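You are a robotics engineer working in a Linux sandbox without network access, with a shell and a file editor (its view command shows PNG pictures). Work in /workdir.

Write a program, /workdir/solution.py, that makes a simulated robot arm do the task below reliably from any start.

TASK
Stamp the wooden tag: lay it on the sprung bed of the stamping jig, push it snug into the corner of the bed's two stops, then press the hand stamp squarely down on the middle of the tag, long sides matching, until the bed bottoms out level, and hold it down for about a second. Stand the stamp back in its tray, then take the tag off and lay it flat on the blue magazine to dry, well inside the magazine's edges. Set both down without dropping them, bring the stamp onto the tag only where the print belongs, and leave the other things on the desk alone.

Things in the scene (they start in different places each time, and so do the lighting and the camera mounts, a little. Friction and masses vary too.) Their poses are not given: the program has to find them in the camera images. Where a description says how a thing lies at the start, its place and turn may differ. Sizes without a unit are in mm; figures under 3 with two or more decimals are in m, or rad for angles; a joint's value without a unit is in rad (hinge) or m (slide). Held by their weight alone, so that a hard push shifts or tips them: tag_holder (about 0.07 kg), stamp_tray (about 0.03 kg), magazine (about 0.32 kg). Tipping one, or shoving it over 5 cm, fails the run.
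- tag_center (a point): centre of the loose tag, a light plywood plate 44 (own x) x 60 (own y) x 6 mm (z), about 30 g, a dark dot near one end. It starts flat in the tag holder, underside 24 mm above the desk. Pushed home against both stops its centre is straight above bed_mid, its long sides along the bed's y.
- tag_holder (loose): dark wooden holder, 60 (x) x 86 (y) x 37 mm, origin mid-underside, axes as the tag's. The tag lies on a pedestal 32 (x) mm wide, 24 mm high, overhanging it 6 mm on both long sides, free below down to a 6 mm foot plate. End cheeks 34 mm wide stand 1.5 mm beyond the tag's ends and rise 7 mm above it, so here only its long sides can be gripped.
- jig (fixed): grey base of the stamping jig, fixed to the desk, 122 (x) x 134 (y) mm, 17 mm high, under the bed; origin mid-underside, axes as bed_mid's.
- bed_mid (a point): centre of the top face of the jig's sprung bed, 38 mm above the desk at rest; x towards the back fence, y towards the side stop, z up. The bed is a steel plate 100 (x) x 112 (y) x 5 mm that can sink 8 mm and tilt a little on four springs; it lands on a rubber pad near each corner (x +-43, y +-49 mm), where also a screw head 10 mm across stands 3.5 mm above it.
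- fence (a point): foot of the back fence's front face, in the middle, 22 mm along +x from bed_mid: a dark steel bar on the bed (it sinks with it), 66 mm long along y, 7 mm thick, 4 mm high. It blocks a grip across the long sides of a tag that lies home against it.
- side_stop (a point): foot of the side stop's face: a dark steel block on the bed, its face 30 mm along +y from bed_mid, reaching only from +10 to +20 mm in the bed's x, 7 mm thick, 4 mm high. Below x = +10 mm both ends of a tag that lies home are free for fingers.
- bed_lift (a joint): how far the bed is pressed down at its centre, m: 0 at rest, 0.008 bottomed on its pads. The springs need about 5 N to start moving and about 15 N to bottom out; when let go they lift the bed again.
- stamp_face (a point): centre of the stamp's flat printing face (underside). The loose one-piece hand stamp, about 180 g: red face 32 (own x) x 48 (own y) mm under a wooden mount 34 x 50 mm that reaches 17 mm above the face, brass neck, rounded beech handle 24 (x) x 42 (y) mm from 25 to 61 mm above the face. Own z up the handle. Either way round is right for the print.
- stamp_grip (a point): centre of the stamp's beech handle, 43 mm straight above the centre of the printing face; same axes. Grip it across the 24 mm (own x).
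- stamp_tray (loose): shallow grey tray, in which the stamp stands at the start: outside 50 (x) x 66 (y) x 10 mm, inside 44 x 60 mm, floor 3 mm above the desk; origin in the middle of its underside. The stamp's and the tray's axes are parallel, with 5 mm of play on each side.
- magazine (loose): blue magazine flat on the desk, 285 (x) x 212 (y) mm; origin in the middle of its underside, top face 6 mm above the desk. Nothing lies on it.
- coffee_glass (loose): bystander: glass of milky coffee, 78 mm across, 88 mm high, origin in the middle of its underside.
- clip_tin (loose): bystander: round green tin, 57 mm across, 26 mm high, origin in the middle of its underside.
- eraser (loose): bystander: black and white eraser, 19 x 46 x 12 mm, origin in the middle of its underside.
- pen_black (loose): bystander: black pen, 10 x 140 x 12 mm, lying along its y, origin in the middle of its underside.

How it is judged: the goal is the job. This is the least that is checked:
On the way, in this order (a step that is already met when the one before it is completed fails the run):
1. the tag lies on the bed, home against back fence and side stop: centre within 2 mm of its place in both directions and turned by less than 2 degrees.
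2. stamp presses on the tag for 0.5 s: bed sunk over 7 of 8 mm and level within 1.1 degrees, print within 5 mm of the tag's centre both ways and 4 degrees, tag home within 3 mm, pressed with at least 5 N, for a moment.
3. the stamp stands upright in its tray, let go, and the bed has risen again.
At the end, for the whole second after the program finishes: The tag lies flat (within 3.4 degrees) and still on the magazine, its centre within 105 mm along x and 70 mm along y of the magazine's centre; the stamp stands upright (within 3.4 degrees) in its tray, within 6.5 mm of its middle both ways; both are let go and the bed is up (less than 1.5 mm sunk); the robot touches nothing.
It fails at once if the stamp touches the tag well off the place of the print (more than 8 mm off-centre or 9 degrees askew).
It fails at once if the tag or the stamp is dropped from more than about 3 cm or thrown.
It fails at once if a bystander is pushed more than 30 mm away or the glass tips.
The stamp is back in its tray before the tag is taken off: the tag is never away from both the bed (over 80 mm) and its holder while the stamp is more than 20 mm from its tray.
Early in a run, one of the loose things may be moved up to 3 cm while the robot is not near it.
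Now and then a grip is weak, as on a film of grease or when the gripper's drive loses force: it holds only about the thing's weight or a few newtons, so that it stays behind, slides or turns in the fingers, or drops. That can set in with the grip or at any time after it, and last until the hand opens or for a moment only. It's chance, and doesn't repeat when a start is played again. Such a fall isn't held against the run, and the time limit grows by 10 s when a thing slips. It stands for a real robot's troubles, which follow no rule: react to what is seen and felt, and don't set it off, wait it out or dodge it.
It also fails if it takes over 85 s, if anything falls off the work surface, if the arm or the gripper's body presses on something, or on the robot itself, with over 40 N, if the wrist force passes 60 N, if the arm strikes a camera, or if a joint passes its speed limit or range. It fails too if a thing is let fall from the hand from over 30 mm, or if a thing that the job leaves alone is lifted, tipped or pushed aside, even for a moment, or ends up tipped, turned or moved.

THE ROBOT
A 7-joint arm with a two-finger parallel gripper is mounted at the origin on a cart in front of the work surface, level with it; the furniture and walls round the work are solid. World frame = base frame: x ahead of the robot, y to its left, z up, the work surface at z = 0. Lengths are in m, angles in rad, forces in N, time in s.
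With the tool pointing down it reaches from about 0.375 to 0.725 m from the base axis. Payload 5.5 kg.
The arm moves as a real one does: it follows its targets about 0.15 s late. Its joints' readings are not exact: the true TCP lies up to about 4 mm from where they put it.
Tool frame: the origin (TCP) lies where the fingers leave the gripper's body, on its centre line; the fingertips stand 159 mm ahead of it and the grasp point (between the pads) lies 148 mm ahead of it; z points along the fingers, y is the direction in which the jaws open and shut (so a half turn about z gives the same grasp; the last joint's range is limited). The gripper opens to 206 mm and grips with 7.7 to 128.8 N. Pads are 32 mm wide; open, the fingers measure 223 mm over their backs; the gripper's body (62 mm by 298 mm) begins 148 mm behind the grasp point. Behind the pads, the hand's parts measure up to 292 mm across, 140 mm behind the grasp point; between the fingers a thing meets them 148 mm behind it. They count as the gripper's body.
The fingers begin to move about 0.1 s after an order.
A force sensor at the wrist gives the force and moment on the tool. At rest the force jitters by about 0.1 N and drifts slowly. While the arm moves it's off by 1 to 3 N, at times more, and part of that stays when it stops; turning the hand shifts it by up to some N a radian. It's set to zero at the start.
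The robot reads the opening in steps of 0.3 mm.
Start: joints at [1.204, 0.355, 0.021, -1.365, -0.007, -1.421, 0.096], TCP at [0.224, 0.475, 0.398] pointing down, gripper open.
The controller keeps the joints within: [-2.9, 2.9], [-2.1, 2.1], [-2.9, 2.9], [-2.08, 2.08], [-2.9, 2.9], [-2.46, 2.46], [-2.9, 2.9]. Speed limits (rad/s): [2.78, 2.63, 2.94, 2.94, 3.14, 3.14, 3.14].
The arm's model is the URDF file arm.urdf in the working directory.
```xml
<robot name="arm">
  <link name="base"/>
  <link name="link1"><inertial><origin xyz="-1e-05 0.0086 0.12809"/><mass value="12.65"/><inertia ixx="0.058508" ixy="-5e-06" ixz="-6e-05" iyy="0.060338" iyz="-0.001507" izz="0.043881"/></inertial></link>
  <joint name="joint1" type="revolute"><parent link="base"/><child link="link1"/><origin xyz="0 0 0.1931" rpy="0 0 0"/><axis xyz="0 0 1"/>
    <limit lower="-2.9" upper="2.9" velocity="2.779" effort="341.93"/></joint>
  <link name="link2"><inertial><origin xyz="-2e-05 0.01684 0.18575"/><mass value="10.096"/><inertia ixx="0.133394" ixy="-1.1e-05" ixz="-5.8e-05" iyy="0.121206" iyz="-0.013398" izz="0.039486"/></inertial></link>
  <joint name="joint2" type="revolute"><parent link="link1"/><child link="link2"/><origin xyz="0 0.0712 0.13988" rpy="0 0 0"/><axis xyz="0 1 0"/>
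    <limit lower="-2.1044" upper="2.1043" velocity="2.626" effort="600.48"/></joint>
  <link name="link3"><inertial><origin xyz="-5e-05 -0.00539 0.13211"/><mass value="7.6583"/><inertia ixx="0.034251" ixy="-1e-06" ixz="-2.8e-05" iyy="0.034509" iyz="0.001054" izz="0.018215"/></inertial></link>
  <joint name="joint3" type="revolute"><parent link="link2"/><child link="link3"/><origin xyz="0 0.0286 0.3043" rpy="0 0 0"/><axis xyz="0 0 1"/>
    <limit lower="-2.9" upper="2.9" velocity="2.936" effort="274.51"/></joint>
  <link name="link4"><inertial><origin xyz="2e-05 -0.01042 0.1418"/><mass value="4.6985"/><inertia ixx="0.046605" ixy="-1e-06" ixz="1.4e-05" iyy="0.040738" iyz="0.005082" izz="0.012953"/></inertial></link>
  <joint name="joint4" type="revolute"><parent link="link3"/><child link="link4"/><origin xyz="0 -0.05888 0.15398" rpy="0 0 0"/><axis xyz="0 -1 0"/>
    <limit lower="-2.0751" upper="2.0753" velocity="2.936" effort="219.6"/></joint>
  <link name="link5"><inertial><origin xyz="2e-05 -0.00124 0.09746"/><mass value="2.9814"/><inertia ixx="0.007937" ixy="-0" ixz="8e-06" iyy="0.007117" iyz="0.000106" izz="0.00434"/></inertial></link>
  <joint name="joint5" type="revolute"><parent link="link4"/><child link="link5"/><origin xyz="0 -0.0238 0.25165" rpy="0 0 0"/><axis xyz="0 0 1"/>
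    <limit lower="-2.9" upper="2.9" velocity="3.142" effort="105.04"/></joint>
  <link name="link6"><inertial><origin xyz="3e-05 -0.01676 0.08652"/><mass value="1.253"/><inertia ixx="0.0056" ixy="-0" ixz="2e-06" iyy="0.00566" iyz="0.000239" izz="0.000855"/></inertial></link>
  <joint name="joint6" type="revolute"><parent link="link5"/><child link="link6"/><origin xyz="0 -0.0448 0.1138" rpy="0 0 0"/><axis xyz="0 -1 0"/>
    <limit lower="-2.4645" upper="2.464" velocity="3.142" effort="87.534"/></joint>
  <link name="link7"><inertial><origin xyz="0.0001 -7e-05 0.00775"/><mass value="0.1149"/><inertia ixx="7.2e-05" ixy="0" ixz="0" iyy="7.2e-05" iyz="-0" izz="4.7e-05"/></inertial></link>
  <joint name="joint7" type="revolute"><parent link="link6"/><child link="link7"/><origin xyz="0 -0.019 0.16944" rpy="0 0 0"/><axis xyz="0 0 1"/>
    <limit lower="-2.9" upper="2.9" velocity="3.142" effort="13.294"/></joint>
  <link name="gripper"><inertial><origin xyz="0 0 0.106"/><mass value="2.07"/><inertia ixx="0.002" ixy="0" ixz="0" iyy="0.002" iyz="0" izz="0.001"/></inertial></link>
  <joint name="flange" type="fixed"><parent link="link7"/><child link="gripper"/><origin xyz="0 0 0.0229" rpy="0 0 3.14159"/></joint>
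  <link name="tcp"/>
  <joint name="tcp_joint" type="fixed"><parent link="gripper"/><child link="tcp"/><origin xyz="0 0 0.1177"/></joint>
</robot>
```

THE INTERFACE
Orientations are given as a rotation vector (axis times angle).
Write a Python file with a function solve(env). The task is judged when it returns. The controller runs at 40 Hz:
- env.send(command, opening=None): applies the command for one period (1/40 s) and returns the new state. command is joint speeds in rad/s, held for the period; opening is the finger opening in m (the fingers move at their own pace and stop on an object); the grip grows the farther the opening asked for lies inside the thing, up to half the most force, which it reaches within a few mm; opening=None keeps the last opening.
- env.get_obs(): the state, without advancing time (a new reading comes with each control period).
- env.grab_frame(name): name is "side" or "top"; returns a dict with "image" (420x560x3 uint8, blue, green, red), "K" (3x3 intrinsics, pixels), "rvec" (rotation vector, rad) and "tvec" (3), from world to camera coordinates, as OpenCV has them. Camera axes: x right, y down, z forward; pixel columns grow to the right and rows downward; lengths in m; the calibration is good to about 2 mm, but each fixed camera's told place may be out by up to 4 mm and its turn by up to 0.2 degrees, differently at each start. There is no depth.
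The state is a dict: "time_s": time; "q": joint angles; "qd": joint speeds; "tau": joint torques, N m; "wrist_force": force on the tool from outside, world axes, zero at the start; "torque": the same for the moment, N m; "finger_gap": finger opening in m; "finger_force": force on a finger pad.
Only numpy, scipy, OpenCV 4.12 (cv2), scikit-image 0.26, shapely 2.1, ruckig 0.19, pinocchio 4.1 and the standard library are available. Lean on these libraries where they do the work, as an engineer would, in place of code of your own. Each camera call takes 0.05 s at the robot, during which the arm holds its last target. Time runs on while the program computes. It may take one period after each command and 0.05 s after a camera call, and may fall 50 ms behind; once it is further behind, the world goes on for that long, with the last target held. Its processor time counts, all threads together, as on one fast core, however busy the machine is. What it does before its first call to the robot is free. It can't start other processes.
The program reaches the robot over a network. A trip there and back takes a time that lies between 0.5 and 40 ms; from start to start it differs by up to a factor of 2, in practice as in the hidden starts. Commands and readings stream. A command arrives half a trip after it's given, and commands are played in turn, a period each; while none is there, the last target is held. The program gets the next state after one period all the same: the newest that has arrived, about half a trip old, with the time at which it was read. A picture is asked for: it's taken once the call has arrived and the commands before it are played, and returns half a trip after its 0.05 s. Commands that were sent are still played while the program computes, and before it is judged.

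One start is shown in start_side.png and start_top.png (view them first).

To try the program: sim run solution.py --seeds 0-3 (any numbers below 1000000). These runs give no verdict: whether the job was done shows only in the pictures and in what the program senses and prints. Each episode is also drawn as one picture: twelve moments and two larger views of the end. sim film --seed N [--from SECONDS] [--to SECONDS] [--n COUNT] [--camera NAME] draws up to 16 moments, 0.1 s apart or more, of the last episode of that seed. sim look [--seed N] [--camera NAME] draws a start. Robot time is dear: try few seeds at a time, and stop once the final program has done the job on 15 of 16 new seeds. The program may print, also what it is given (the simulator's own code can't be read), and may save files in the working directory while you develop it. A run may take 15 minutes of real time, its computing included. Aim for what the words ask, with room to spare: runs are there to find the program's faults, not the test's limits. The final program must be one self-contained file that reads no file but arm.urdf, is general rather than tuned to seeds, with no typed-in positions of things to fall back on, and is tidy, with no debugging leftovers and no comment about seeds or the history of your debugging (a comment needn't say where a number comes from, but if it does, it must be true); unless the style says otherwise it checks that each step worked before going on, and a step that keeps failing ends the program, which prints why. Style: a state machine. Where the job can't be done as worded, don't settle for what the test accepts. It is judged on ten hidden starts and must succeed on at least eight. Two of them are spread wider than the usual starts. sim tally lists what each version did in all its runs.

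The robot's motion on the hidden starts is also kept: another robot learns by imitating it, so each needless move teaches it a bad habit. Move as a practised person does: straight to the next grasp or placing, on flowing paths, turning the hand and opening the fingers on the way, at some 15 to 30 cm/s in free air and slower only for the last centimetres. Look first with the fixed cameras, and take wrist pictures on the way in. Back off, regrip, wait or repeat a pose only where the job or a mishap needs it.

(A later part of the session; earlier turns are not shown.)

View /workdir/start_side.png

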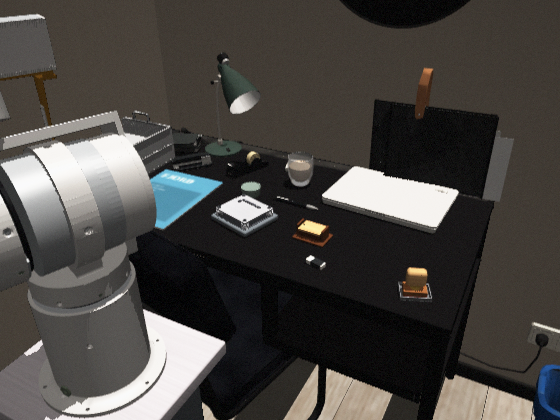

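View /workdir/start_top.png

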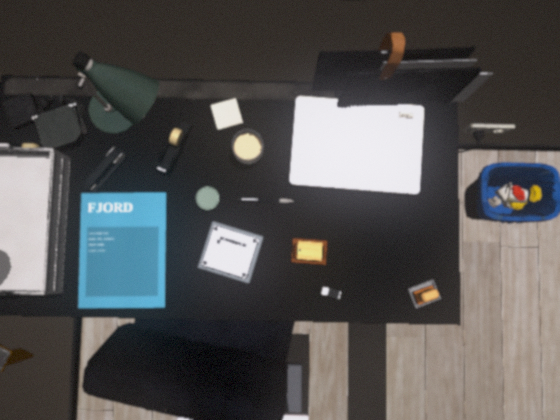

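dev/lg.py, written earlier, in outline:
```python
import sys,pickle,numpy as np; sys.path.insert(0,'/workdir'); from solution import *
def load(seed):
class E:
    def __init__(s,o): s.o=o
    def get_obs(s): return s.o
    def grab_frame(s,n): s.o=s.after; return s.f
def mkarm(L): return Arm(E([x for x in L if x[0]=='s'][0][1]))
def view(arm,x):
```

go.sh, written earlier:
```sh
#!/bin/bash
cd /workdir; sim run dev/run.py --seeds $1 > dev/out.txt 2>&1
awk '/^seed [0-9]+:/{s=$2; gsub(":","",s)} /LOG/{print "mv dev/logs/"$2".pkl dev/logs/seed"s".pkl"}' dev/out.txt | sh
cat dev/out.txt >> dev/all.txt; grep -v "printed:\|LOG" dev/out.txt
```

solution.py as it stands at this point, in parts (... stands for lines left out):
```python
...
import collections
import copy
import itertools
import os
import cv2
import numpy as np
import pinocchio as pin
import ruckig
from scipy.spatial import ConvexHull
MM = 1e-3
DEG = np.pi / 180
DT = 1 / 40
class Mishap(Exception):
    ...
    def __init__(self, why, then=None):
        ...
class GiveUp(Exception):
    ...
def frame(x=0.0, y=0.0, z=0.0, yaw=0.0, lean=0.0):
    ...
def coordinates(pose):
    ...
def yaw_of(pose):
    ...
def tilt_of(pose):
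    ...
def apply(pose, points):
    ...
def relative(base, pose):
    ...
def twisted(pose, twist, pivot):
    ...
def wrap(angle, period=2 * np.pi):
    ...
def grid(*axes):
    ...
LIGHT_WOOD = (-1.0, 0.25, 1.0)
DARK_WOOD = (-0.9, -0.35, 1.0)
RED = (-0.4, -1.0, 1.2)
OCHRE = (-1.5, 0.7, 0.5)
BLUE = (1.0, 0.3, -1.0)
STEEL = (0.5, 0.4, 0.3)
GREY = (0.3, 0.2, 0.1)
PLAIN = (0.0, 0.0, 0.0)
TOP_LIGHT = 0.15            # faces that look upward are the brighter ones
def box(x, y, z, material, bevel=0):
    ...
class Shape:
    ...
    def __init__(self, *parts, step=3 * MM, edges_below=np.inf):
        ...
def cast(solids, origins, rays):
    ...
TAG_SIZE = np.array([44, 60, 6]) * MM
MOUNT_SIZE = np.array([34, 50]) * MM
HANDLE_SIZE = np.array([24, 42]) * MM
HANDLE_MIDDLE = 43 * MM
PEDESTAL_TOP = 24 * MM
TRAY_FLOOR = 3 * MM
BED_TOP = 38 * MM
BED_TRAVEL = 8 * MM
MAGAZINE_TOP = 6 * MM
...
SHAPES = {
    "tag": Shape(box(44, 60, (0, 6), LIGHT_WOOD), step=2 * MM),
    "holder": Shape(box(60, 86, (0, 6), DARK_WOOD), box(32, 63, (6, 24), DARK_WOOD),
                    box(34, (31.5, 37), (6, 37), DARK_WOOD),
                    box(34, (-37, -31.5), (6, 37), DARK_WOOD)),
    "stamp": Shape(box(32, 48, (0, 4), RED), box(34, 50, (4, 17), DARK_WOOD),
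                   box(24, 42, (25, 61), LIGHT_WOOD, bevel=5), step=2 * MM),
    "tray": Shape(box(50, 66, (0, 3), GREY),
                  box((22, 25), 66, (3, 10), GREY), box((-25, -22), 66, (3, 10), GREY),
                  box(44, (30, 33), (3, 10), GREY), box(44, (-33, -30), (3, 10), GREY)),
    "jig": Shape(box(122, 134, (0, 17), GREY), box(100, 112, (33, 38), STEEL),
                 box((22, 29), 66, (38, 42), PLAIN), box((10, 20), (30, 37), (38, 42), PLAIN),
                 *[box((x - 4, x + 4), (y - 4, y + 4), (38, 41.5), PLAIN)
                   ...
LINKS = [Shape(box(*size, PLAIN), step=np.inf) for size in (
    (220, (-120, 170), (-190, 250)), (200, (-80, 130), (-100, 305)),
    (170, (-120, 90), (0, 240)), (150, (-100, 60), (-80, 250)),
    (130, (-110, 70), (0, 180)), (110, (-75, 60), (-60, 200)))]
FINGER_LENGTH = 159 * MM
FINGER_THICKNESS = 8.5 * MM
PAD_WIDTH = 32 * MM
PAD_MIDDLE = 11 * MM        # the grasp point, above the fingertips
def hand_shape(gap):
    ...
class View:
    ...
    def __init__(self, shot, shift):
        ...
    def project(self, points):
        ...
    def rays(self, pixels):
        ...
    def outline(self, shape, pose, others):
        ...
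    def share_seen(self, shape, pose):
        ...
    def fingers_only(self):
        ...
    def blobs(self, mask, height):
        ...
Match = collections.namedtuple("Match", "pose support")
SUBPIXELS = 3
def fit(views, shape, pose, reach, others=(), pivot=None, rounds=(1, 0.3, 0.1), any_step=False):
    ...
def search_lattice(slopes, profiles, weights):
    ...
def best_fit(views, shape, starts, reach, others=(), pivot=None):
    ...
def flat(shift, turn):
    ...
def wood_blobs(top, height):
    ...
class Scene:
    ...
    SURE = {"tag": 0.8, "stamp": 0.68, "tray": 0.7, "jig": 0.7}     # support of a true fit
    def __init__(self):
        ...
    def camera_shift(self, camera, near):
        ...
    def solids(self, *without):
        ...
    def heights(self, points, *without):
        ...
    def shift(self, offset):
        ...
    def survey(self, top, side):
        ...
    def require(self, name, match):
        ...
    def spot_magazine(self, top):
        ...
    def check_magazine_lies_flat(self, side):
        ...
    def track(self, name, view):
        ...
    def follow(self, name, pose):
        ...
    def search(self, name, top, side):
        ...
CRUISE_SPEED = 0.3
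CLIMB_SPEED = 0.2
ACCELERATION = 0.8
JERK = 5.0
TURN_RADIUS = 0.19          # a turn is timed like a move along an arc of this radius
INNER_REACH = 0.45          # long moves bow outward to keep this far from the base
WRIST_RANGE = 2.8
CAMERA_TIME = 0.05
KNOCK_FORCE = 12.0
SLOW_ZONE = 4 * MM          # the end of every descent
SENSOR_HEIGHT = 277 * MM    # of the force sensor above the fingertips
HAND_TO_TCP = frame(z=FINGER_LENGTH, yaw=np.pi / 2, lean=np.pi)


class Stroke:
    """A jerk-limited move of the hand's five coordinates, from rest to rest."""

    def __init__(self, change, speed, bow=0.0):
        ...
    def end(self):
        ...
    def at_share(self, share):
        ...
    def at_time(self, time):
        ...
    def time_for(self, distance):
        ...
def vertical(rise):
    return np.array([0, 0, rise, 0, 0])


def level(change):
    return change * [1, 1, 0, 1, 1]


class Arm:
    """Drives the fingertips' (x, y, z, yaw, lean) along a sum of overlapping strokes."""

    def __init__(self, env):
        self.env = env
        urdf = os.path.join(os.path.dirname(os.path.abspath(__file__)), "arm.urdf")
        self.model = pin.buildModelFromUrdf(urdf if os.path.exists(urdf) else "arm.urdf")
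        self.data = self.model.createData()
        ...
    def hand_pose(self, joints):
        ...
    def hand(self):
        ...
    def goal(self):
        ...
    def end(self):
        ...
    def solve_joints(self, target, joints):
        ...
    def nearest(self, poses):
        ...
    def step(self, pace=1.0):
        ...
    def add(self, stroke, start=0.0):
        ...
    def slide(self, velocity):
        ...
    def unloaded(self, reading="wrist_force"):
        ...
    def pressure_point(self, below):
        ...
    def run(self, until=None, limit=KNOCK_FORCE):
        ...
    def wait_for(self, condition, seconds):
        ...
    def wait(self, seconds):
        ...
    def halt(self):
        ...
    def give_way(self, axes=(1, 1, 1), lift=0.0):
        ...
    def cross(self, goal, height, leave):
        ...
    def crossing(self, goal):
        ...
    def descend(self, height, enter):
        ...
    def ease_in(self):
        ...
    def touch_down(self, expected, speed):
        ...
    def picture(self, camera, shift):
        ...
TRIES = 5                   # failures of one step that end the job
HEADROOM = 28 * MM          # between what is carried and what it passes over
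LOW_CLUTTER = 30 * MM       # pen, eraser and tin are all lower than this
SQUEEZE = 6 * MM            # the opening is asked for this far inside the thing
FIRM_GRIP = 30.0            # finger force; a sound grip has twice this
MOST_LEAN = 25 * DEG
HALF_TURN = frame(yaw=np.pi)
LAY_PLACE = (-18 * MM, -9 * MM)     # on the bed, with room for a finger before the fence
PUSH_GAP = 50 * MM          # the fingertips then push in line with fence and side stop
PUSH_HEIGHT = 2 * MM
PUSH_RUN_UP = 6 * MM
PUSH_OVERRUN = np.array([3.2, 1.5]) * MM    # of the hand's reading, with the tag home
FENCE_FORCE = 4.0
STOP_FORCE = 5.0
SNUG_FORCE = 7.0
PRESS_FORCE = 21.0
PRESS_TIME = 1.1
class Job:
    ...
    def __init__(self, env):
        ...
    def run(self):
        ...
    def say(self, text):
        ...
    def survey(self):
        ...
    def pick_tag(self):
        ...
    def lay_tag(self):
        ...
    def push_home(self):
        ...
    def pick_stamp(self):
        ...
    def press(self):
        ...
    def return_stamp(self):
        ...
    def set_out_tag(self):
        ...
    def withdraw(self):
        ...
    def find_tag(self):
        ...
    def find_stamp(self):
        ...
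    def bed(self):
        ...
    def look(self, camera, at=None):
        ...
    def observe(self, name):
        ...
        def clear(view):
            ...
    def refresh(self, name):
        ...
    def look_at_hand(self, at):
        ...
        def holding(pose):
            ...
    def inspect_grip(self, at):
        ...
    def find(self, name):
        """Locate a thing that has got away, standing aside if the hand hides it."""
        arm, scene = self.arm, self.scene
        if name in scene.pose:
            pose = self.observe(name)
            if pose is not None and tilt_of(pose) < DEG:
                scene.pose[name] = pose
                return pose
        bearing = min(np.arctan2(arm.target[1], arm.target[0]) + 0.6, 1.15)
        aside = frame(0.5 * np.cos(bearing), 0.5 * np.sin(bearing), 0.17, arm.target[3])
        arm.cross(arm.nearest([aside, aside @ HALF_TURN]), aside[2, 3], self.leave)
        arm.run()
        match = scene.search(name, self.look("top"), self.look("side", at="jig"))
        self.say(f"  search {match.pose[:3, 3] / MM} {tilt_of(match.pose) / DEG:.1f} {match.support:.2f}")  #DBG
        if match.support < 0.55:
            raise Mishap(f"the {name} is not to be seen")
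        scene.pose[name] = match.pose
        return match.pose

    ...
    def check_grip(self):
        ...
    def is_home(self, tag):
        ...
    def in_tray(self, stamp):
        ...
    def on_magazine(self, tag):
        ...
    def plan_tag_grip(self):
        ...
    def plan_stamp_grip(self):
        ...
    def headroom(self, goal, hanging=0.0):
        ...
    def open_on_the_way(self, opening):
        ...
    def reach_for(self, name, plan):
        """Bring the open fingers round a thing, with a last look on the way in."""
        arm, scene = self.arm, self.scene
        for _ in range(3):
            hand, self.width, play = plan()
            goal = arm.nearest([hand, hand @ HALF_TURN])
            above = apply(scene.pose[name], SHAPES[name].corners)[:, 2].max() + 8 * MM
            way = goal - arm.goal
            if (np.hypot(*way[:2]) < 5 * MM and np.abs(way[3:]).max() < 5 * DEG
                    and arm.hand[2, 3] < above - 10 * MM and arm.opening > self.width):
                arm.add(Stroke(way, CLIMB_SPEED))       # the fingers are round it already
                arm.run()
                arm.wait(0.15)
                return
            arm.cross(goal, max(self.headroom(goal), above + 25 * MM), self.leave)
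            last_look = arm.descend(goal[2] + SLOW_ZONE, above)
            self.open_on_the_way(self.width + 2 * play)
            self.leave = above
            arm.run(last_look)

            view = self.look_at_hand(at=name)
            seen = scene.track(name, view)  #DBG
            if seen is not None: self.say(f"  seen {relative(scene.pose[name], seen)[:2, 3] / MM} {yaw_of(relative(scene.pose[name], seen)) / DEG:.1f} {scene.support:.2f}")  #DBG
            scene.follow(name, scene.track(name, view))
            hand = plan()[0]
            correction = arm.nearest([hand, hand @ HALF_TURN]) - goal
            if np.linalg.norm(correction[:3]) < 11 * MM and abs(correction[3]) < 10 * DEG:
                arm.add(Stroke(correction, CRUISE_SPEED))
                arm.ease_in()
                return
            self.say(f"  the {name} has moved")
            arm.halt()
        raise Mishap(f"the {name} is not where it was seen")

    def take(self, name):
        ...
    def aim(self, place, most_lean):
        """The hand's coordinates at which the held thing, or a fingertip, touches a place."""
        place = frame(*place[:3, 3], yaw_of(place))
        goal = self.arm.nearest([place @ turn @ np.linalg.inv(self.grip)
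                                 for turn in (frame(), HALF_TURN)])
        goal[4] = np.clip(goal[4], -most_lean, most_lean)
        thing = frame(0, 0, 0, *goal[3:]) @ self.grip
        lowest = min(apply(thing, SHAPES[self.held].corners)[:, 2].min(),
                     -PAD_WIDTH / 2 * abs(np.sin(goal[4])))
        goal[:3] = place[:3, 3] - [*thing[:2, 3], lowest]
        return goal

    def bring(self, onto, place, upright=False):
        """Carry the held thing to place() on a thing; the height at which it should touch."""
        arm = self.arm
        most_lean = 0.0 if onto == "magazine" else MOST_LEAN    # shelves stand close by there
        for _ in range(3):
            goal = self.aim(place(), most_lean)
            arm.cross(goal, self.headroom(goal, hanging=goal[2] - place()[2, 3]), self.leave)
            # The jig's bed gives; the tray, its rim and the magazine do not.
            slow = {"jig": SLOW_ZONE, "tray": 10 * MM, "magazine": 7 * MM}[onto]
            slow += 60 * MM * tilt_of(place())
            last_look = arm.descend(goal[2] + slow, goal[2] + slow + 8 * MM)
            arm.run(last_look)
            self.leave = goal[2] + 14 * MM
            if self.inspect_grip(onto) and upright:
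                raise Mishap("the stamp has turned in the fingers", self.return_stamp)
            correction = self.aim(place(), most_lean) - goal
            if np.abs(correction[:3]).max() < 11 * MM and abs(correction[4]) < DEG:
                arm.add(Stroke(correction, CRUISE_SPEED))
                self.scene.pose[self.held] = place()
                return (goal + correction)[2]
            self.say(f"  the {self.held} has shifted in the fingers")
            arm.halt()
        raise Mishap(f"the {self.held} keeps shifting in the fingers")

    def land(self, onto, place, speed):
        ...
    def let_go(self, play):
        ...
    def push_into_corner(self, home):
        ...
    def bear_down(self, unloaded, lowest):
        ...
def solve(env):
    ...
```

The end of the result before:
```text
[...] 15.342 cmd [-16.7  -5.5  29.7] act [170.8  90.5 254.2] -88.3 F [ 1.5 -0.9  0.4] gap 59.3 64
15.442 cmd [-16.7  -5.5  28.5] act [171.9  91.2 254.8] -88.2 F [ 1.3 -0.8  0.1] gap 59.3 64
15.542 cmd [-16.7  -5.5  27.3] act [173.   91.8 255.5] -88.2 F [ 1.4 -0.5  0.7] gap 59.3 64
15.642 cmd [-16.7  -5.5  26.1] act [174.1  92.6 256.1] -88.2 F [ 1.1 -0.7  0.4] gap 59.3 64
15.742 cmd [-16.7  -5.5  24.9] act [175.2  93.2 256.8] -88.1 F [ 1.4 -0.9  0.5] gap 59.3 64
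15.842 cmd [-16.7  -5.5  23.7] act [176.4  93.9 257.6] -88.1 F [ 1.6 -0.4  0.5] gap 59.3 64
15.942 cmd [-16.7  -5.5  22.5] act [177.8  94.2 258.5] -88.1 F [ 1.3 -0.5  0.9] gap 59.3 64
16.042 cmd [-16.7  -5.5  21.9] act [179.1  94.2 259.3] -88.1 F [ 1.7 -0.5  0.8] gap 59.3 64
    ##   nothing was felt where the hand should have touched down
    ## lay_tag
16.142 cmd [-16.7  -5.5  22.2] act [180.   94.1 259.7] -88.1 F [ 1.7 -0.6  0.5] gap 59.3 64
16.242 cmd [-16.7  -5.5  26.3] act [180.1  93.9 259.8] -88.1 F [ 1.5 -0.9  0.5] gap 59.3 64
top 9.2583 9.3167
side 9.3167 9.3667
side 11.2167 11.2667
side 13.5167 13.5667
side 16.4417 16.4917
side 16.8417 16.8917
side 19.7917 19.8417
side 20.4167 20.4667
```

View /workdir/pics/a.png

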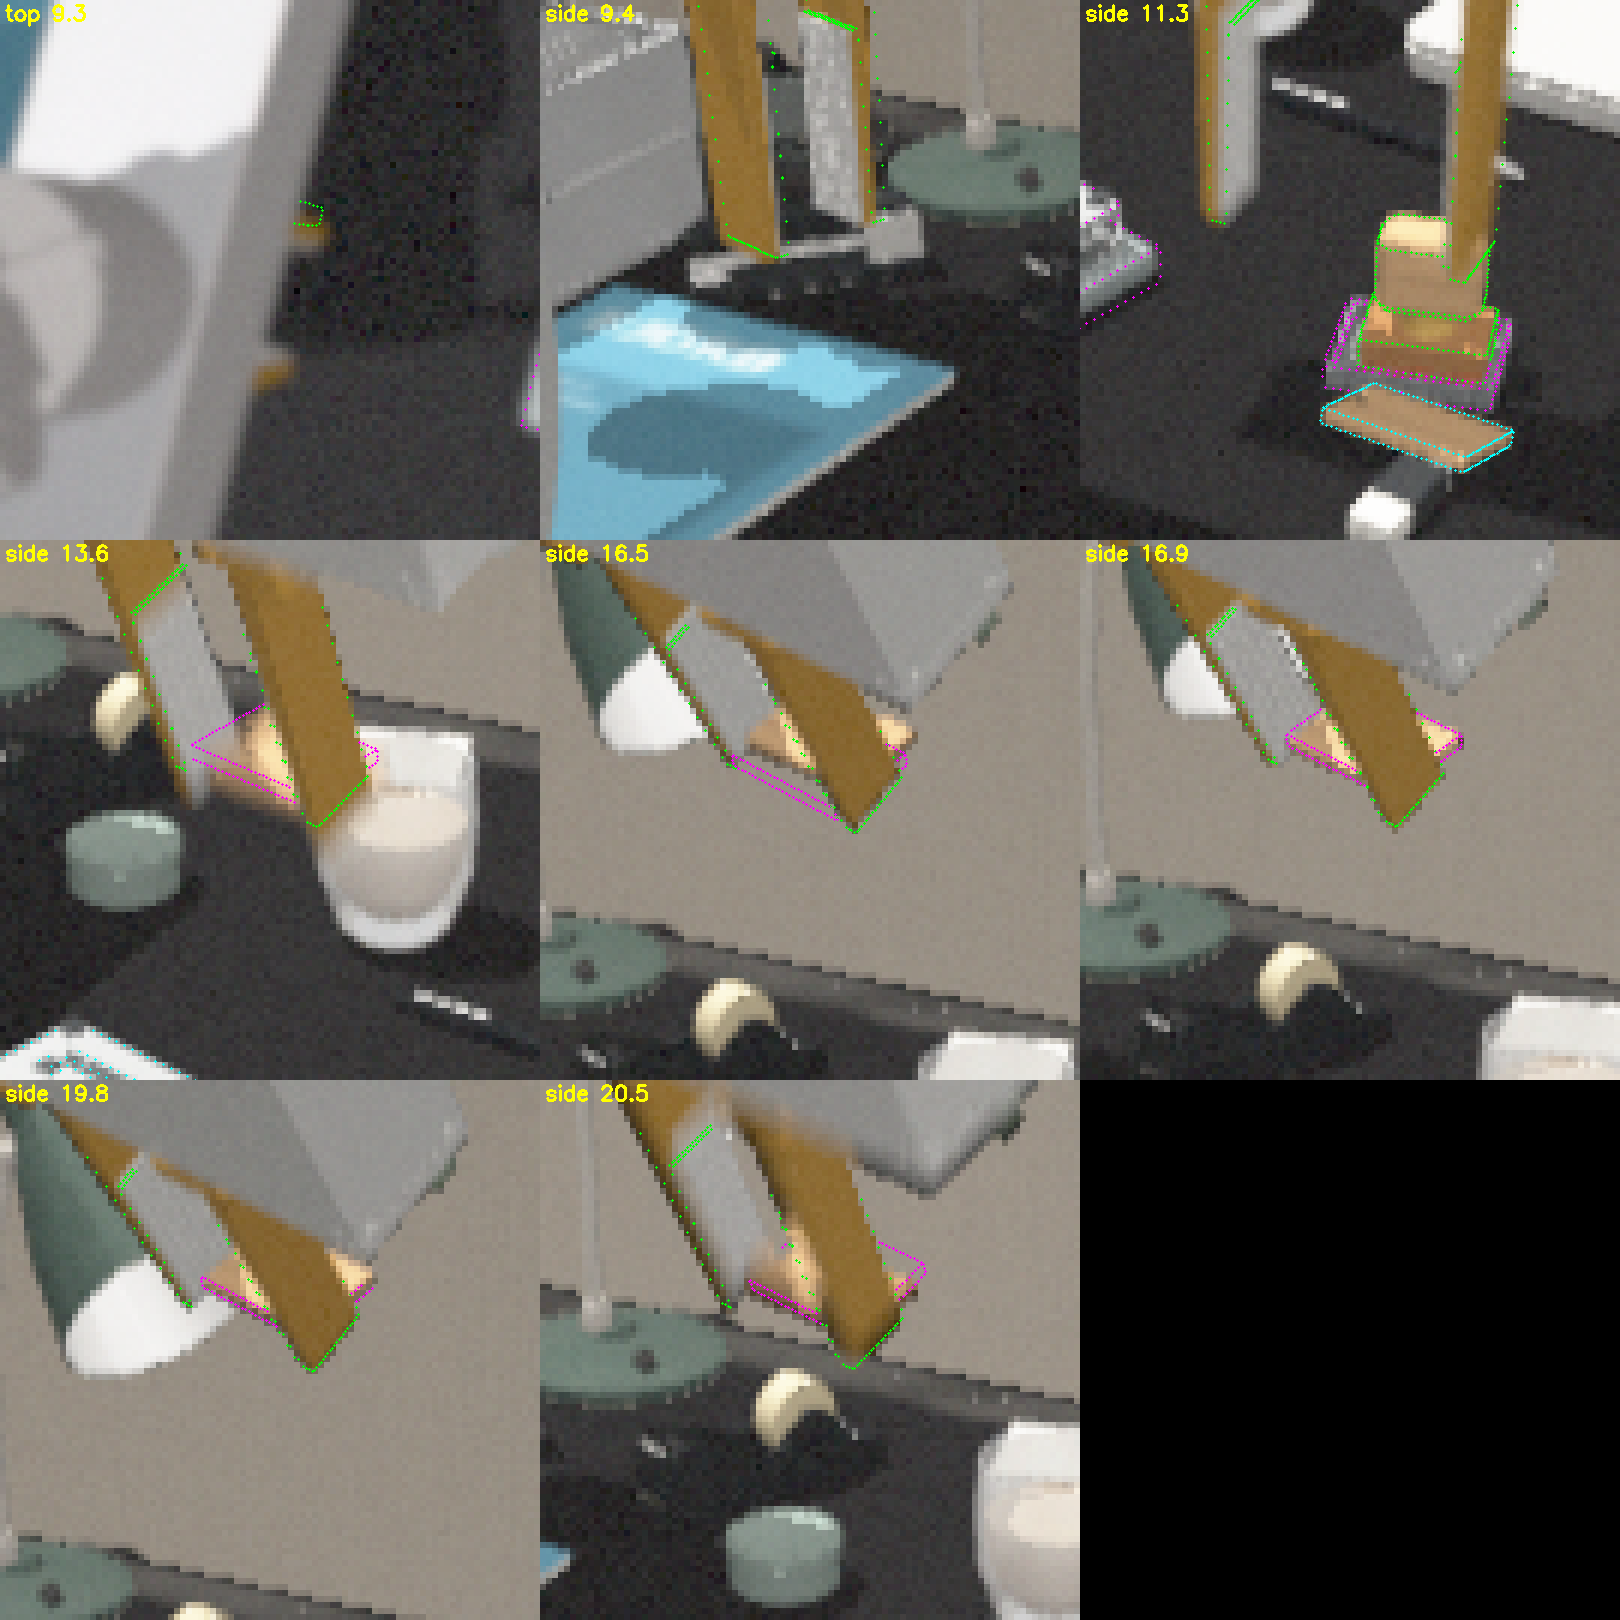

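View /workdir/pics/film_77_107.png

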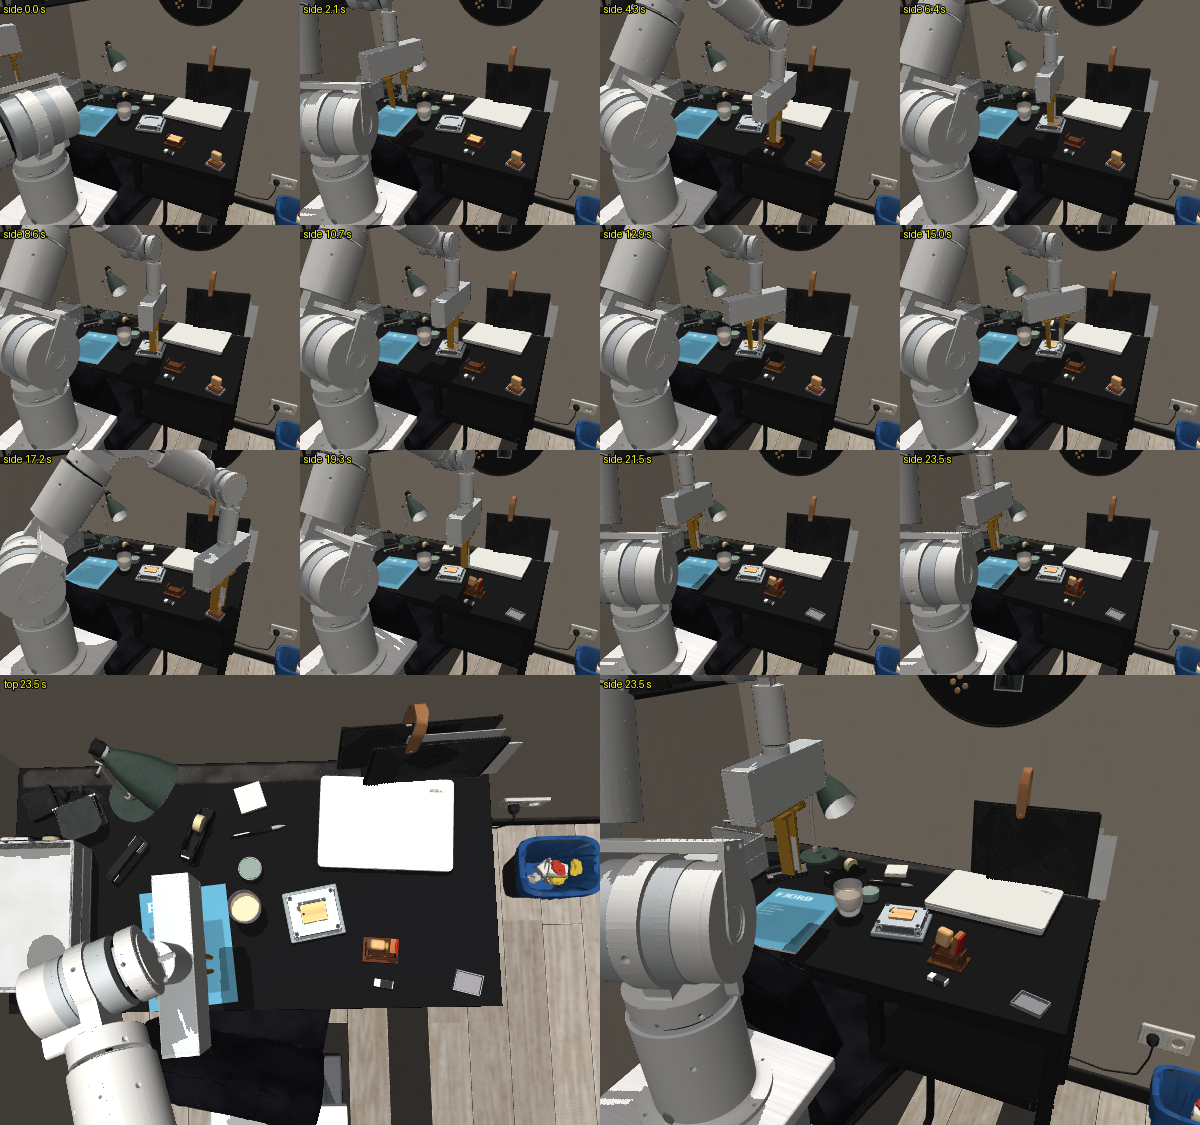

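```bash
cd /workdir; python3 - <<'E'
import sys; sys.path.insert(0,'dev')
from lg import *
L=load(107); arm=mkarm(L); np.set_printoptions(precision=3)
for j4 in (-2.055,-0.3):
    q=np.array([0,.5,0.02,j4,0,-1.2,0]); H=arm.hand_pose(q); print(np.linalg.norm(apply(H,[0,0,.469])-[0,0,.333]))
for x in L[:2]: print(x[1],View(x[2],np.zeros(3)).eye)
E
cat > dev/p7.py <<'E'
exec(open('dev/ed.py').read())
rep('''HAND_TO_TCP = ''','''WRIST_HEIGHT = 469 * MM     # of the wrist's centre above the fingertips
SHOULDER = (0.0, 0.0, 0.333)
ARM_SPAN = (0.436, 0.812)   # shoulder to wrist, from the elbow's limit to nearly straight
HAND_TO_TCP = ''')
rep('''class Arm:
''','''def within_reach(hand):
    span = np.linalg.norm(apply(hand, [0, 0, WRIST_HEIGHT]) - SHOULDER)
    return ARM_SPAN[0] < span < ARM_SPAN[1]


class Arm:
''')
between('''        place = frame(*place[:3, 3], yaw_of(place))
''','''    def bring(''','''        hands = []
        for turn in (0, np.pi):
            yaw, lean = coordinates(frame(yaw=yaw_of(place) + turn) @ np.linalg.inv(self.grip))[3:]
            for lean in (np.clip(lean, -most_lean, most_lean), 0.0):
                thing = frame(yaw=yaw, lean=lean) @ self.grip
                lowest = min(apply(thing, SHAPES[self.held].corners)[:, 2].min(),
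                             -PAD_WIDTH / 2 * abs(np.sin(lean)))
                hand = frame(*(place[:3, 3] - [*thing[:2, 3], lowest]), yaw, lean)
                if within_reach(hand):
                    break
            hands.append(hand)
        return self.arm.nearest(hands)

''')
rep('''            goal = arm.nearest([hand, hand @ HALF_TURN])
            above = apply''','''            if not within_reach(hand):
                raise GiveUp(f"the {name} is out of reach")
            goal = arm.nearest([hand, hand @ HALF_TURN])
            above = apply''')
rep("np.linalg.norm(correction[:3]) < 11 * MM and abs(correction[3])","np.linalg.norm(correction[:3]) < 15 * MM and abs(correction[3])")
rep("np.abs(correction[:3]).max() < 11 * MM and abs(correction[4]) < DEG","np.linalg.norm(correction[:3]) < 15 * MM and np.abs(correction[3:]).max() < DEG")
rep('''        bearing = min(np.arctan2(arm.target[1], arm.target[0]) + 0.6, 1.15)
''','''        bearing = np.arctan2(arm.target[1], arm.target[0])
        bearing += 0.6 if bearing < 0.1 else -0.9
''')
save()
E
python3 dev/p7.py; printf "press 1.75\nreturn_stamp 1.6\nset_out_tag 1.1\n" > dev/scenario.txt; dev/go.sh 113,112
```

```text
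0.437146257439943
0.816194747400259
seed 113: ran (38.93 s, 1.59 s of it while the program computed)
  peaks (forces smoothed over 0.04 s; joint_speed as a share of its limit): {'wrist_N': 29.99, 'joint_speed': 0.55}
      0.0 s  survey
      0.1 s  pick_tag
      3.2 s    fingers [-6.8 -5.2] 0.94
      3.2 s    seen [-0.5 -0.3] 1.6 1.00
      4.1 s    gap 43.5 64 err [1.4 0.2 0.9]
      4.1 s  lay_tag
      5.4 s    fingers [-1.  -0.9] 0.67
      5.4 s    slip [-0.4 -2.1] -1.0 0.98
      5.4 s    along -0.5 up -1.8 grip z 1.3
      6.3 s    miss -0.2 at [ 0.9 -0.5] point [ 31.3 -15.1]
      6.5 s  push_home
     10.6 s    force [11.  16.5] -5.5
     10.7 s    stops felt [1.6 1.3] mm
     10.7 s  pick_stamp
     12.5 s    seen [-0.6  0.1] 0.6 0.87
     13.4 s    tag off [0.4 1.1] -0.2 0.99
     13.7 s    gap 23.8 64 err [ 0.4 -0.5  0.7]
     13.7 s  press
     15.6 s    slip [ 0.1 -0.3] -1.8 0.90
     15.6 s    along -0.6 up -0.4 grip z -32.7
       >>> drop at [483.2 -83.1 106.6]
     16.0 s    miss 22.8 at [-0.  -1.8]
     18.4 s    pressed with 30 N, 7.2 mm deep
     18.5 s    tray [-0.4  1.3] 0.91
     18.9 s  return_stamp
     20.6 s    slip [ -4.2 -24.5] -0.1 0.85
     20.6 s    along -4.3 up -24.3 grip z -32.7
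     20.6 s    the stamp has shifted in the fingers
       >>> drop at [ 497.2 -393.7   95.1]
     21.0 s    the stamp has slipped out of the fingers
     21.2 s  find_stamp
     23.3 s    search [ 496.  -424.1    5.1] 0.2 0.84
     24.2 s    tray [1.  0.2] 0.92
     24.2 s    stamp off [ 1.4 -4.4] 0.92
     24.2 s  pick_tag
     25.5 s    seen [-1.   0.1] 0.6 1.00
     26.2 s    stamp off [ 1.2 -3.6] 0.80
     26.5 s    gap 59.0 64 err [0.8 0.  0.6]
     26.5 s  set_out_tag
       >>> drop at [500.1  45.  119.1]
     27.9 s    the tag has slipped out of the fingers
     28.1 s  find_tag
     30.6 s    search [525.  105.8   5.8] 0.7 1.00
     30.6 s    tag on magazine [-96.    5.7] 0.32
     30.6 s  pick_tag
     32.6 s    seen [-0.6  0.9] -0.0 1.00
     33.3 s    stamp off [ 1.2 -3.7] 0.80
     33.6 s    gap 43.2 64 err [0.7 0.1 0.7]
     33.6 s  set_out_tag
     34.8 s    slip [ 1.9 -1.9] -2.4 0.98
     34.8 s    along 2.1 up -1.2 grip z -1.4
     36.1 s    miss -0.3 at [-0.7  0.1] point [-9.  -2.5]
     36.6 s  withdraw
     37.6 s    tag on magazine [-27.4   2.4] 0.99
     37.6 s  done
seed 112: stopped at 21.75 s: the force at the wrist passed 60 N (21.75 s, 0.17 s of it while the program computed)
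  peaks (forces smoothed over 0.04 s; joint_speed as a share of its limit): {'wrist_N': 62.27, 'joint_speed': 0.63}
      0.0 s  survey
      0.1 s  pick_tag
      3.7 s    fingers [ -9.  -10.3] 0.59
      3.7 s    seen [-0.1 -0.3] -0.6 1.00
      4.7 s    gap 43.5 64 err [ 0.9 -0.1  0.6]
      4.7 s  lay_tag
      6.6 s    fingers [4.5 3.8] 0.84
      6.6 s    slip [ 3.7 -1.7] -1.7 0.99
      6.6 s    along 5.5 up -1.9 grip z 1.6
      7.5 s    miss -0.5 at [1.1 0. ] point [15.1  4.1]
      7.7 s  push_home
     12.1 s    force [ 7.4 16.8] -5.5
     12.3 s    stops felt [2.3 2. ] mm
     12.3 s  pick_stamp
     13.8 s    seen [-0.4  0.1] 0.6 0.90
     14.8 s    tag off [-0.1 -0.3] -0.5 1.00
     15.0 s    gap 23.8 64 err [ 0.7 -0.5  0.7]
     15.0 s  press
     16.3 s    slip [-3.3  0.3] 0.3 0.85
     16.3 s    along -3.1 up 0.3 grip z -32.7
       >>> drop at [464.1 -10.7  81.3]
     17.1 s    miss 1.1 at [ 1.9 -0.6]
     19.3 s    pressed with 29 N, 7.9 mm deep
     19.4 s    tray [-0.2 -1. ] 0.97
     19.8 s  return_stamp
     21.0 s    slip [ 6.2 -0.1] -0.4 0.91
     21.0 s    along 6.0 up -0.1 grip z -32.7
       >>> drop at [ 504.7 -210.3   48.9]
seed 112 drawn, picture: /workdir/pics/film_79_112.png
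seed 113 drawn, picture: /workdir/pics/film_79_113.png
2 run
Traceback (most recent call last):
  File "<stdin>", line 6, in <module>
  File "/workdir/solution.py", line 228, in __init__
    self.sharp = shot["image"].astype(np.float32)
                 ~~~~^^^^^^^^^
TypeError: string indices must be integers, not 'str'
```

```bash
cd /workdir/dev; python3 lg.py 112 20.9 22 1; python3 lg.py 10 20.8 23.1 3;  python3 lg.py 5 17.6 21.7 8
```

```text
20.908 cmd [ 498.2 -192.5   80.9] act [ 498.1 -160.1  103.2] 7.7 F [ 1.1 -1.4 -1.4] gap 23.8 64
20.933 cmd [ 498.8 -195.9   76.9] act [ 498.4 -166.2  101.1] 8.5 F [-0.1 -1.7 -0.2] gap 23.8 64
    pic side 20.9333 20.9833
    ##   slip [ 6.2 -0.1] -0.4 0.91
    ##   along 6.0 up -0.1 grip z -32.7
21.008 cmd [ 499.4 -198.9   72.8] act [ 499.7 -181.6   92.3] 10.5 F [ 0.4 -2.5 -2.7] gap 23.8 64
21.033 cmd [ 499.8 -201.4   68.8] act [ 500.  -185.5   89.1] 10.9 F [ 0.1 -2.1 -3. ] gap 23.8 64
21.058 cmd [ 500.2 -203.6   64.9] act [ 500.1 -188.7   86.1] 11.3 F [ 0.4 -1.6 -2.8] gap 23.8 64
21.083 cmd [ 500.6 -205.6   61.2] act [ 500.  -191.2   83.1] 11.7 F [-0.1 -0.  -2.1] gap 23.8 64
21.108 cmd [ 500.9 -207.3   57.7] act [ 500.1 -193.4   80.2] 12.1 F [-0.9  0.  -1.7] gap 23.8 64
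21.133 cmd [ 501.3 -208.8   54.6] act [ 500.5 -195.5   77.3] 12.5 F [-1.   0.3 -1.8] gap 23.8 64
21.158 cmd [ 501.5 -210.    52. ] act [ 501.2 -197.4   74.5] 12.8 F [-0.1  0.5 -1.2] gap 23.8 64
21.183 cmd [ 501.8 -211.    49.8] act [ 502.2 -199.4   71.6] 13.1 F [ 0.5 -0.5 -0.7] gap 23.8 64
21.208 cmd [ 502.  -211.8   48.1] act [ 503.1 -201.2   68.6] 13.3 F [ 0.2 -0.2 -0.2] gap 23.8 64
21.233 cmd [ 502.1 -212.4   46.9] act [ 504.1 -202.9   65.7] 13.5 F [ 0.4 -0.4  0.2] gap 23.8 64
21.258 cmd [ 502.2 -212.7   46.1] act [ 505.  -204.5   62.8] 13.7 F [ 0.6 -1.4 -0.7] gap 23.8 64
21.283 cmd [ 502.2 -212.9   45.5] act [ 505.7 -205.9   59.9] 13.8 F [ 0.6 -0.6 -1.8] gap 23.8 64
21.308 cmd [ 502.3 -212.9   44.9] act [ 506.  -207.    57.2] 13.9 F [ 0.3 -0.2 -2.3] gap 23.8 64
21.333 cmd [ 502.3 -212.9   44.3] act [ 506.  -208.1   54.7] 13.9 F [-0.1 -0.6 -2.2] gap 23.8 64
21.358 cmd [ 502.3 -212.9   43.8] act [ 505.6 -209.    52.5] 14.0 F [-0.1 -1.  -2.2] gap 23.8 64
21.383 cmd [ 502.3 -212.9   43.4] act [ 505.2 -209.7   50.5] 14.0 F [-0.  -0.3 -2.6] gap 23.8 64
21.408 cmd [ 502.3 -212.9   42.9] act [ 504.7 -210.3   48.9] 14.0 F [ 0.1 -0.2 -3. ] gap 23.8 64
21.433 cmd [ 502.3 -212.9   42.4] act [ 504.2 -210.7   47.6] 14.0 F [ 0.   0.  -2.4] gap 23.8 64
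21.458 cmd [ 502.3 -212.9   41.9] act [ 503.9 -210.9   46.6] 14.1 F [-0.6 -0.2 -2.2] gap 23.8 64
21.483 cmd [ 502.3 -212.9   41.5] act [ 503.6 -211.2   45.7] 14.1 F [-0.5 -0.2 -2.1] gap 23.8 64
21.508 cmd [ 502.3 -212.9   41. ] act [ 503.4 -211.3   45.1] 14.1 F [-0.5 -0.2 -1.9] gap 23.8 64
21.533 cmd [ 502.3 -212.9   40.5] act [ 503.4 -211.4   44.6] 14.1 F [-0.1 -0.1 -0.2] gap 25.2 0
21.558 cmd [ 502.3 -212.9   40. ] act [ 503.4 -211.6   44.2] 14.1 F [-0.2  0.1 -0.2] gap 26.3 0
21.583 cmd [ 502.3 -212.9   39.6] act [ 503.5 -211.7   43.8] 14.1 F [ 0.5 -0.2 -0.1] gap 27.1 0
21.608 cmd [ 502.3 -212.9   39.3] act [ 503.6 -211.8   43.4] 14.1 F [ 0.1  0.1 -0. ] gap 27.4 0
21.633 cmd [ 502.3 -212.9   39.2] act [ 503.8 -212.    43.1] 14.1 F [-0.   0.3  0.2] gap 27.7 0
21.658 cmd [ 502.3 -212.9   39. ] act [ 503.9 -212.1   42.7] 14.1 F [-2.6  0.2  0.8] gap 26.0 0
21.683 cmd [ 502.3 -212.9   41.6] act [ 504.  -212.2   42.4] 14.1 F [-3.5  7.8 37.7] gap 23.8 65
21.708 cmd [ 502.3 -212.9   42.7] act [ 504.  -212.2   42.3] 14.1 F [-7.2 12.8 73.8] gap 23.8 64
21.733 cmd [ 502.3 -212.9   42.7] act [ 504.  -212.3   42.3] 14.1 F [-7.6 12.5 73. ] gap 23.8 64
20.867 cmd [ 547.  -211.9   75.3] act [ 547.3 -184.8  100.2] -5.0 F [ 0.9 -2.6 -0.1] gap 23.8 64
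    pic side 20.8667 20.9167
    ##   slip [ 0.2 -0.4] -1.8 0.76
    ##   along -0.3 up -0.3 grip z -32.7
20.992 cmd [ 547.9 -218.6   63.4] act [ 547.5 -206.5   84.2] -6.2 F [ 0.4 -3.4 -0.9] gap 23.8 64
21.067 cmd [ 548.2 -221.3   53.5] act [ 548.4 -212.7   74.6] -6.5 F [-1.3 -1.3 -1.6] gap 23.8 64
21.142 cmd [ 548.3 -221.7   47.6] act [ 551.3 -216.9   65.3] -6.6 F [ 0.4 -1.1 -1.8] gap 23.8 64
21.217 cmd [ 548.3 -221.7   45.2] act [ 551.4 -219.    55.9] -6.6 F [ 0.5 -2.2 -2.6] gap 23.8 64
21.292 cmd [ 548.3 -221.7   43.6] act [ 549.3 -219.1   48.8] -6.6 F [ 0.1 -0.7 -3.1] gap 23.8 64
21.367 cmd [ 548.3 -221.7   42.2] act [ 548.1 -218.9   45.2] -6.5 F [-0.7 -0.6 -2.7] gap 23.8 64
21.442 cmd [ 548.3 -221.7   40.8] act [ 548.8 -219.4   44. ] -6.5 F [-0.1 -0.1 -2.4] gap 23.8 64
21.517 cmd [ 548.3 -221.7   39.5] act [ 549.9 -220.4   43.5] -6.5 F [ 0.6 -0.7 -1.9] gap 23.8 64
21.592 cmd [ 548.3 -221.7   38.9] act [ 550.3 -221.3   42.6] -6.6 F [ 0.2 -0.5 -1.7] gap 23.8 64
21.667 cmd [ 548.3 -221.7   38.4] act [ 549.8 -221.6   41.1] -6.6 F [-0.1 -0.4 -1.9] gap 23.8 64
21.742 cmd [ 548.3 -221.7   37.8] act [ 549.2 -221.7   39.8] -6.7 F [-0.  -0.6 -2.4] gap 23.8 64
21.817 cmd [ 548.3 -221.7   37.3] act [ 548.8 -221.8   38.9] -6.7 F [-0.2 -0.8 -2. ] gap 23.8 64
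21.892 cmd [ 548.3 -221.7   36.8] act [ 548.8 -222.    38.3] -6.7 F [-0.2 -1.  -1.7] gap 23.8 64
21.967 cmd [ 548.3 -221.7   36.3] act [ 548.9 -222.1   37.8] -6.7 F [-0.  -0.8 -1.8] gap 23.8 64
22.042 cmd [ 548.3 -221.7   35.7] act [ 548.9 -222.1   37.3] -6.7 F [-0.1 -0.7 -1.7] gap 23.8 64
22.117 cmd [ 548.3 -221.7   35.2] act [ 548.9 -222.1   36.8] -6.7 F [ 0.  -0.9 -1.6] gap 23.8 64
22.192 cmd [ 548.3 -221.7   34.7] act [ 548.8 -222.1   36.2] -6.7 F [ 0.1 -0.8 -1.8] gap 23.8 64
22.267 cmd [ 548.3 -221.7   34.2] act [ 548.8 -222.1   35.6] -6.7 F [ 0.1 -0.9 -1.6] gap 23.8 64
22.342 cmd [ 548.3 -221.7   36.2] act [ 548.8 -222.1   35.2] -6.7 F [-3.2  2.7 24.5] gap 23.8 64
    ##   miss 0.0 at [ 0.6 -0.3] point [2.7 1.2]
22.417 cmd [ 548.3 -221.7   37.2] act [ 548.8 -222.1   35.2] -6.7 F [-3.1  3.6 24.6] gap 23.8 64
22.492 cmd [ 548.3 -221.7   37.2] act [ 548.8 -222.1   35.2] -6.7 F [-3.2  3.6 24.6] gap 23.8 64
22.567 cmd [ 548.3 -221.7   37.2] act [ 548.8 -222.1   35.2] -6.7 F [-3.2  3.5 24.6] gap 23.8 64
22.642 cmd [ 548.3 -221.7   37.2] act [ 548.8 -222.1   35.2] -6.7 F [-3.1  3.5 24.7] gap 23.8 64
22.717 cmd [ 548.3 -221.7   37.2] act [ 548.8 -222.1   35.2] -6.7 F [-3.2  3.7 24.7] gap 23.8 64
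22.792 cmd [ 548.3 -221.7   37.2] act [ 548.7 -222.1   35.1] -6.7 F [ 0.5 -0.3 -2.3] gap 25.5 0
    pic top 22.7917 22.8417
    pic side 22.8417 22.8917
    ## pick_tag
22.967 cmd [ 548.3 -221.7   37.6] act [ 548.7 -222.1   35.1] -6.7 F [ 0.  -0.8  0.1] gap 43.2 0
23.042 cmd [ 548.3 -221.7   40.1] act [ 548.  -221.8   35.1] -6.7 F [ 0.2 -0.7  0.2] gap 43.8 0
    ##   miss -0.2 at [ 1.3 -0.3]
17.800 cmd [531.5  92.6  69.4] act [532.6  92.5  72.2] -7.4 F [-0.3 -2.3  5.2] gap 23.8 64
18.000 cmd [531.5  92.6  67.2] act [532.6  92.6  69.6] -7.4 F [-0.1 -3.1  8.3] gap 23.8 64
18.200 cmd [531.5  92.6  66.1] act [532.6  92.7  67.8] -7.4 F [-0.6 -4.  10.5] gap 23.8 64
18.400 cmd [531.5  92.6  65.5] act [532.7  92.7  67. ] -7.4 F [-0.9 -4.  11.4] gap 23.8 64
18.600 cmd [531.5  92.6  64.9] act [532.6  92.7  66.4] -7.4 F [-0.8 -4.2 12. ] gap 23.8 64
18.800 cmd [531.5  92.6  64.4] act [532.7  92.6  66.1] -7.4 F [-4.2 -2.4 24.1] gap 23.8 64
19.000 cmd [531.5  92.6  64.4] act [532.7  92.6  66.1] -7.4 F [-5.5 -2.7 25.5] gap 23.8 64
19.200 cmd [531.5  92.6  64.4] act [532.7  92.6  66.1] -7.4 F [-5.6 -2.7 25.7] gap 23.8 64
19.400 cmd [531.5  92.6  64.4] act [532.6  92.6  66.1] -7.4 F [-5.6 -2.7 25.6] gap 23.8 64
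19.600 cmd [531.5  92.6  63. ] act [532.9  92.7  65.2] -7.4 F [-0.  -0.7  7. ] gap 23.8 64
19.800 cmd [531.5  92.6  61.3] act [532.9  92.7  63.4] -7.4 F [ 0.2 -1.2  9.2] gap 23.8 64
20.000 cmd [531.5  92.6  60.3] act [532.9  92.7  62.1] -7.4 F [-0.1 -2.1 10.7] gap 23.8 64
20.200 cmd [531.5  92.6  59.7] act [532.9  92.7  61.3] -7.4 F [-0.5 -2.4 11.5] gap 23.8 64
20.400 cmd [531.5  92.6  59.1] act [532.9  92.7  60.7] -7.4 F [-0.9 -3.1 13.7] gap 23.8 64
20.600 cmd [531.5  92.6  58.8] act [532.9  92.7  60.5] -7.4 F [-2.3 -6.4 22.1] gap 23.8 64
20.800 cmd [531.5  92.6  58.8] act [532.9  92.6  60.5] -7.4 F [-3.6 -3.2 23.5] gap 23.8 64
21.000 cmd [531.5  92.6  58.8] act [532.9  92.6  60.5] -7.4 F [-3.6 -3.2 23.5] gap 23.8 64
21.200 cmd [531.5  92.6  58.8] act [532.9  92.6  60.5] -7.4 F [-3.6 -3.3 23.5] gap 23.8 64
21.400 cmd [531.5  92.6  58.8] act [532.9  92.6  60.5] -7.4 F [-3.6 -3.2 23.5] gap 23.8 64
21.600 cmd [531.5  92.6  58.8] act [532.9  92.6  60.5] -7.4 F [-3.7 -3.2 23.6] gap 23.8 64
    ##   held down with 26 N, 13.6 mm deep
    pic top 21.6 21.6583
```

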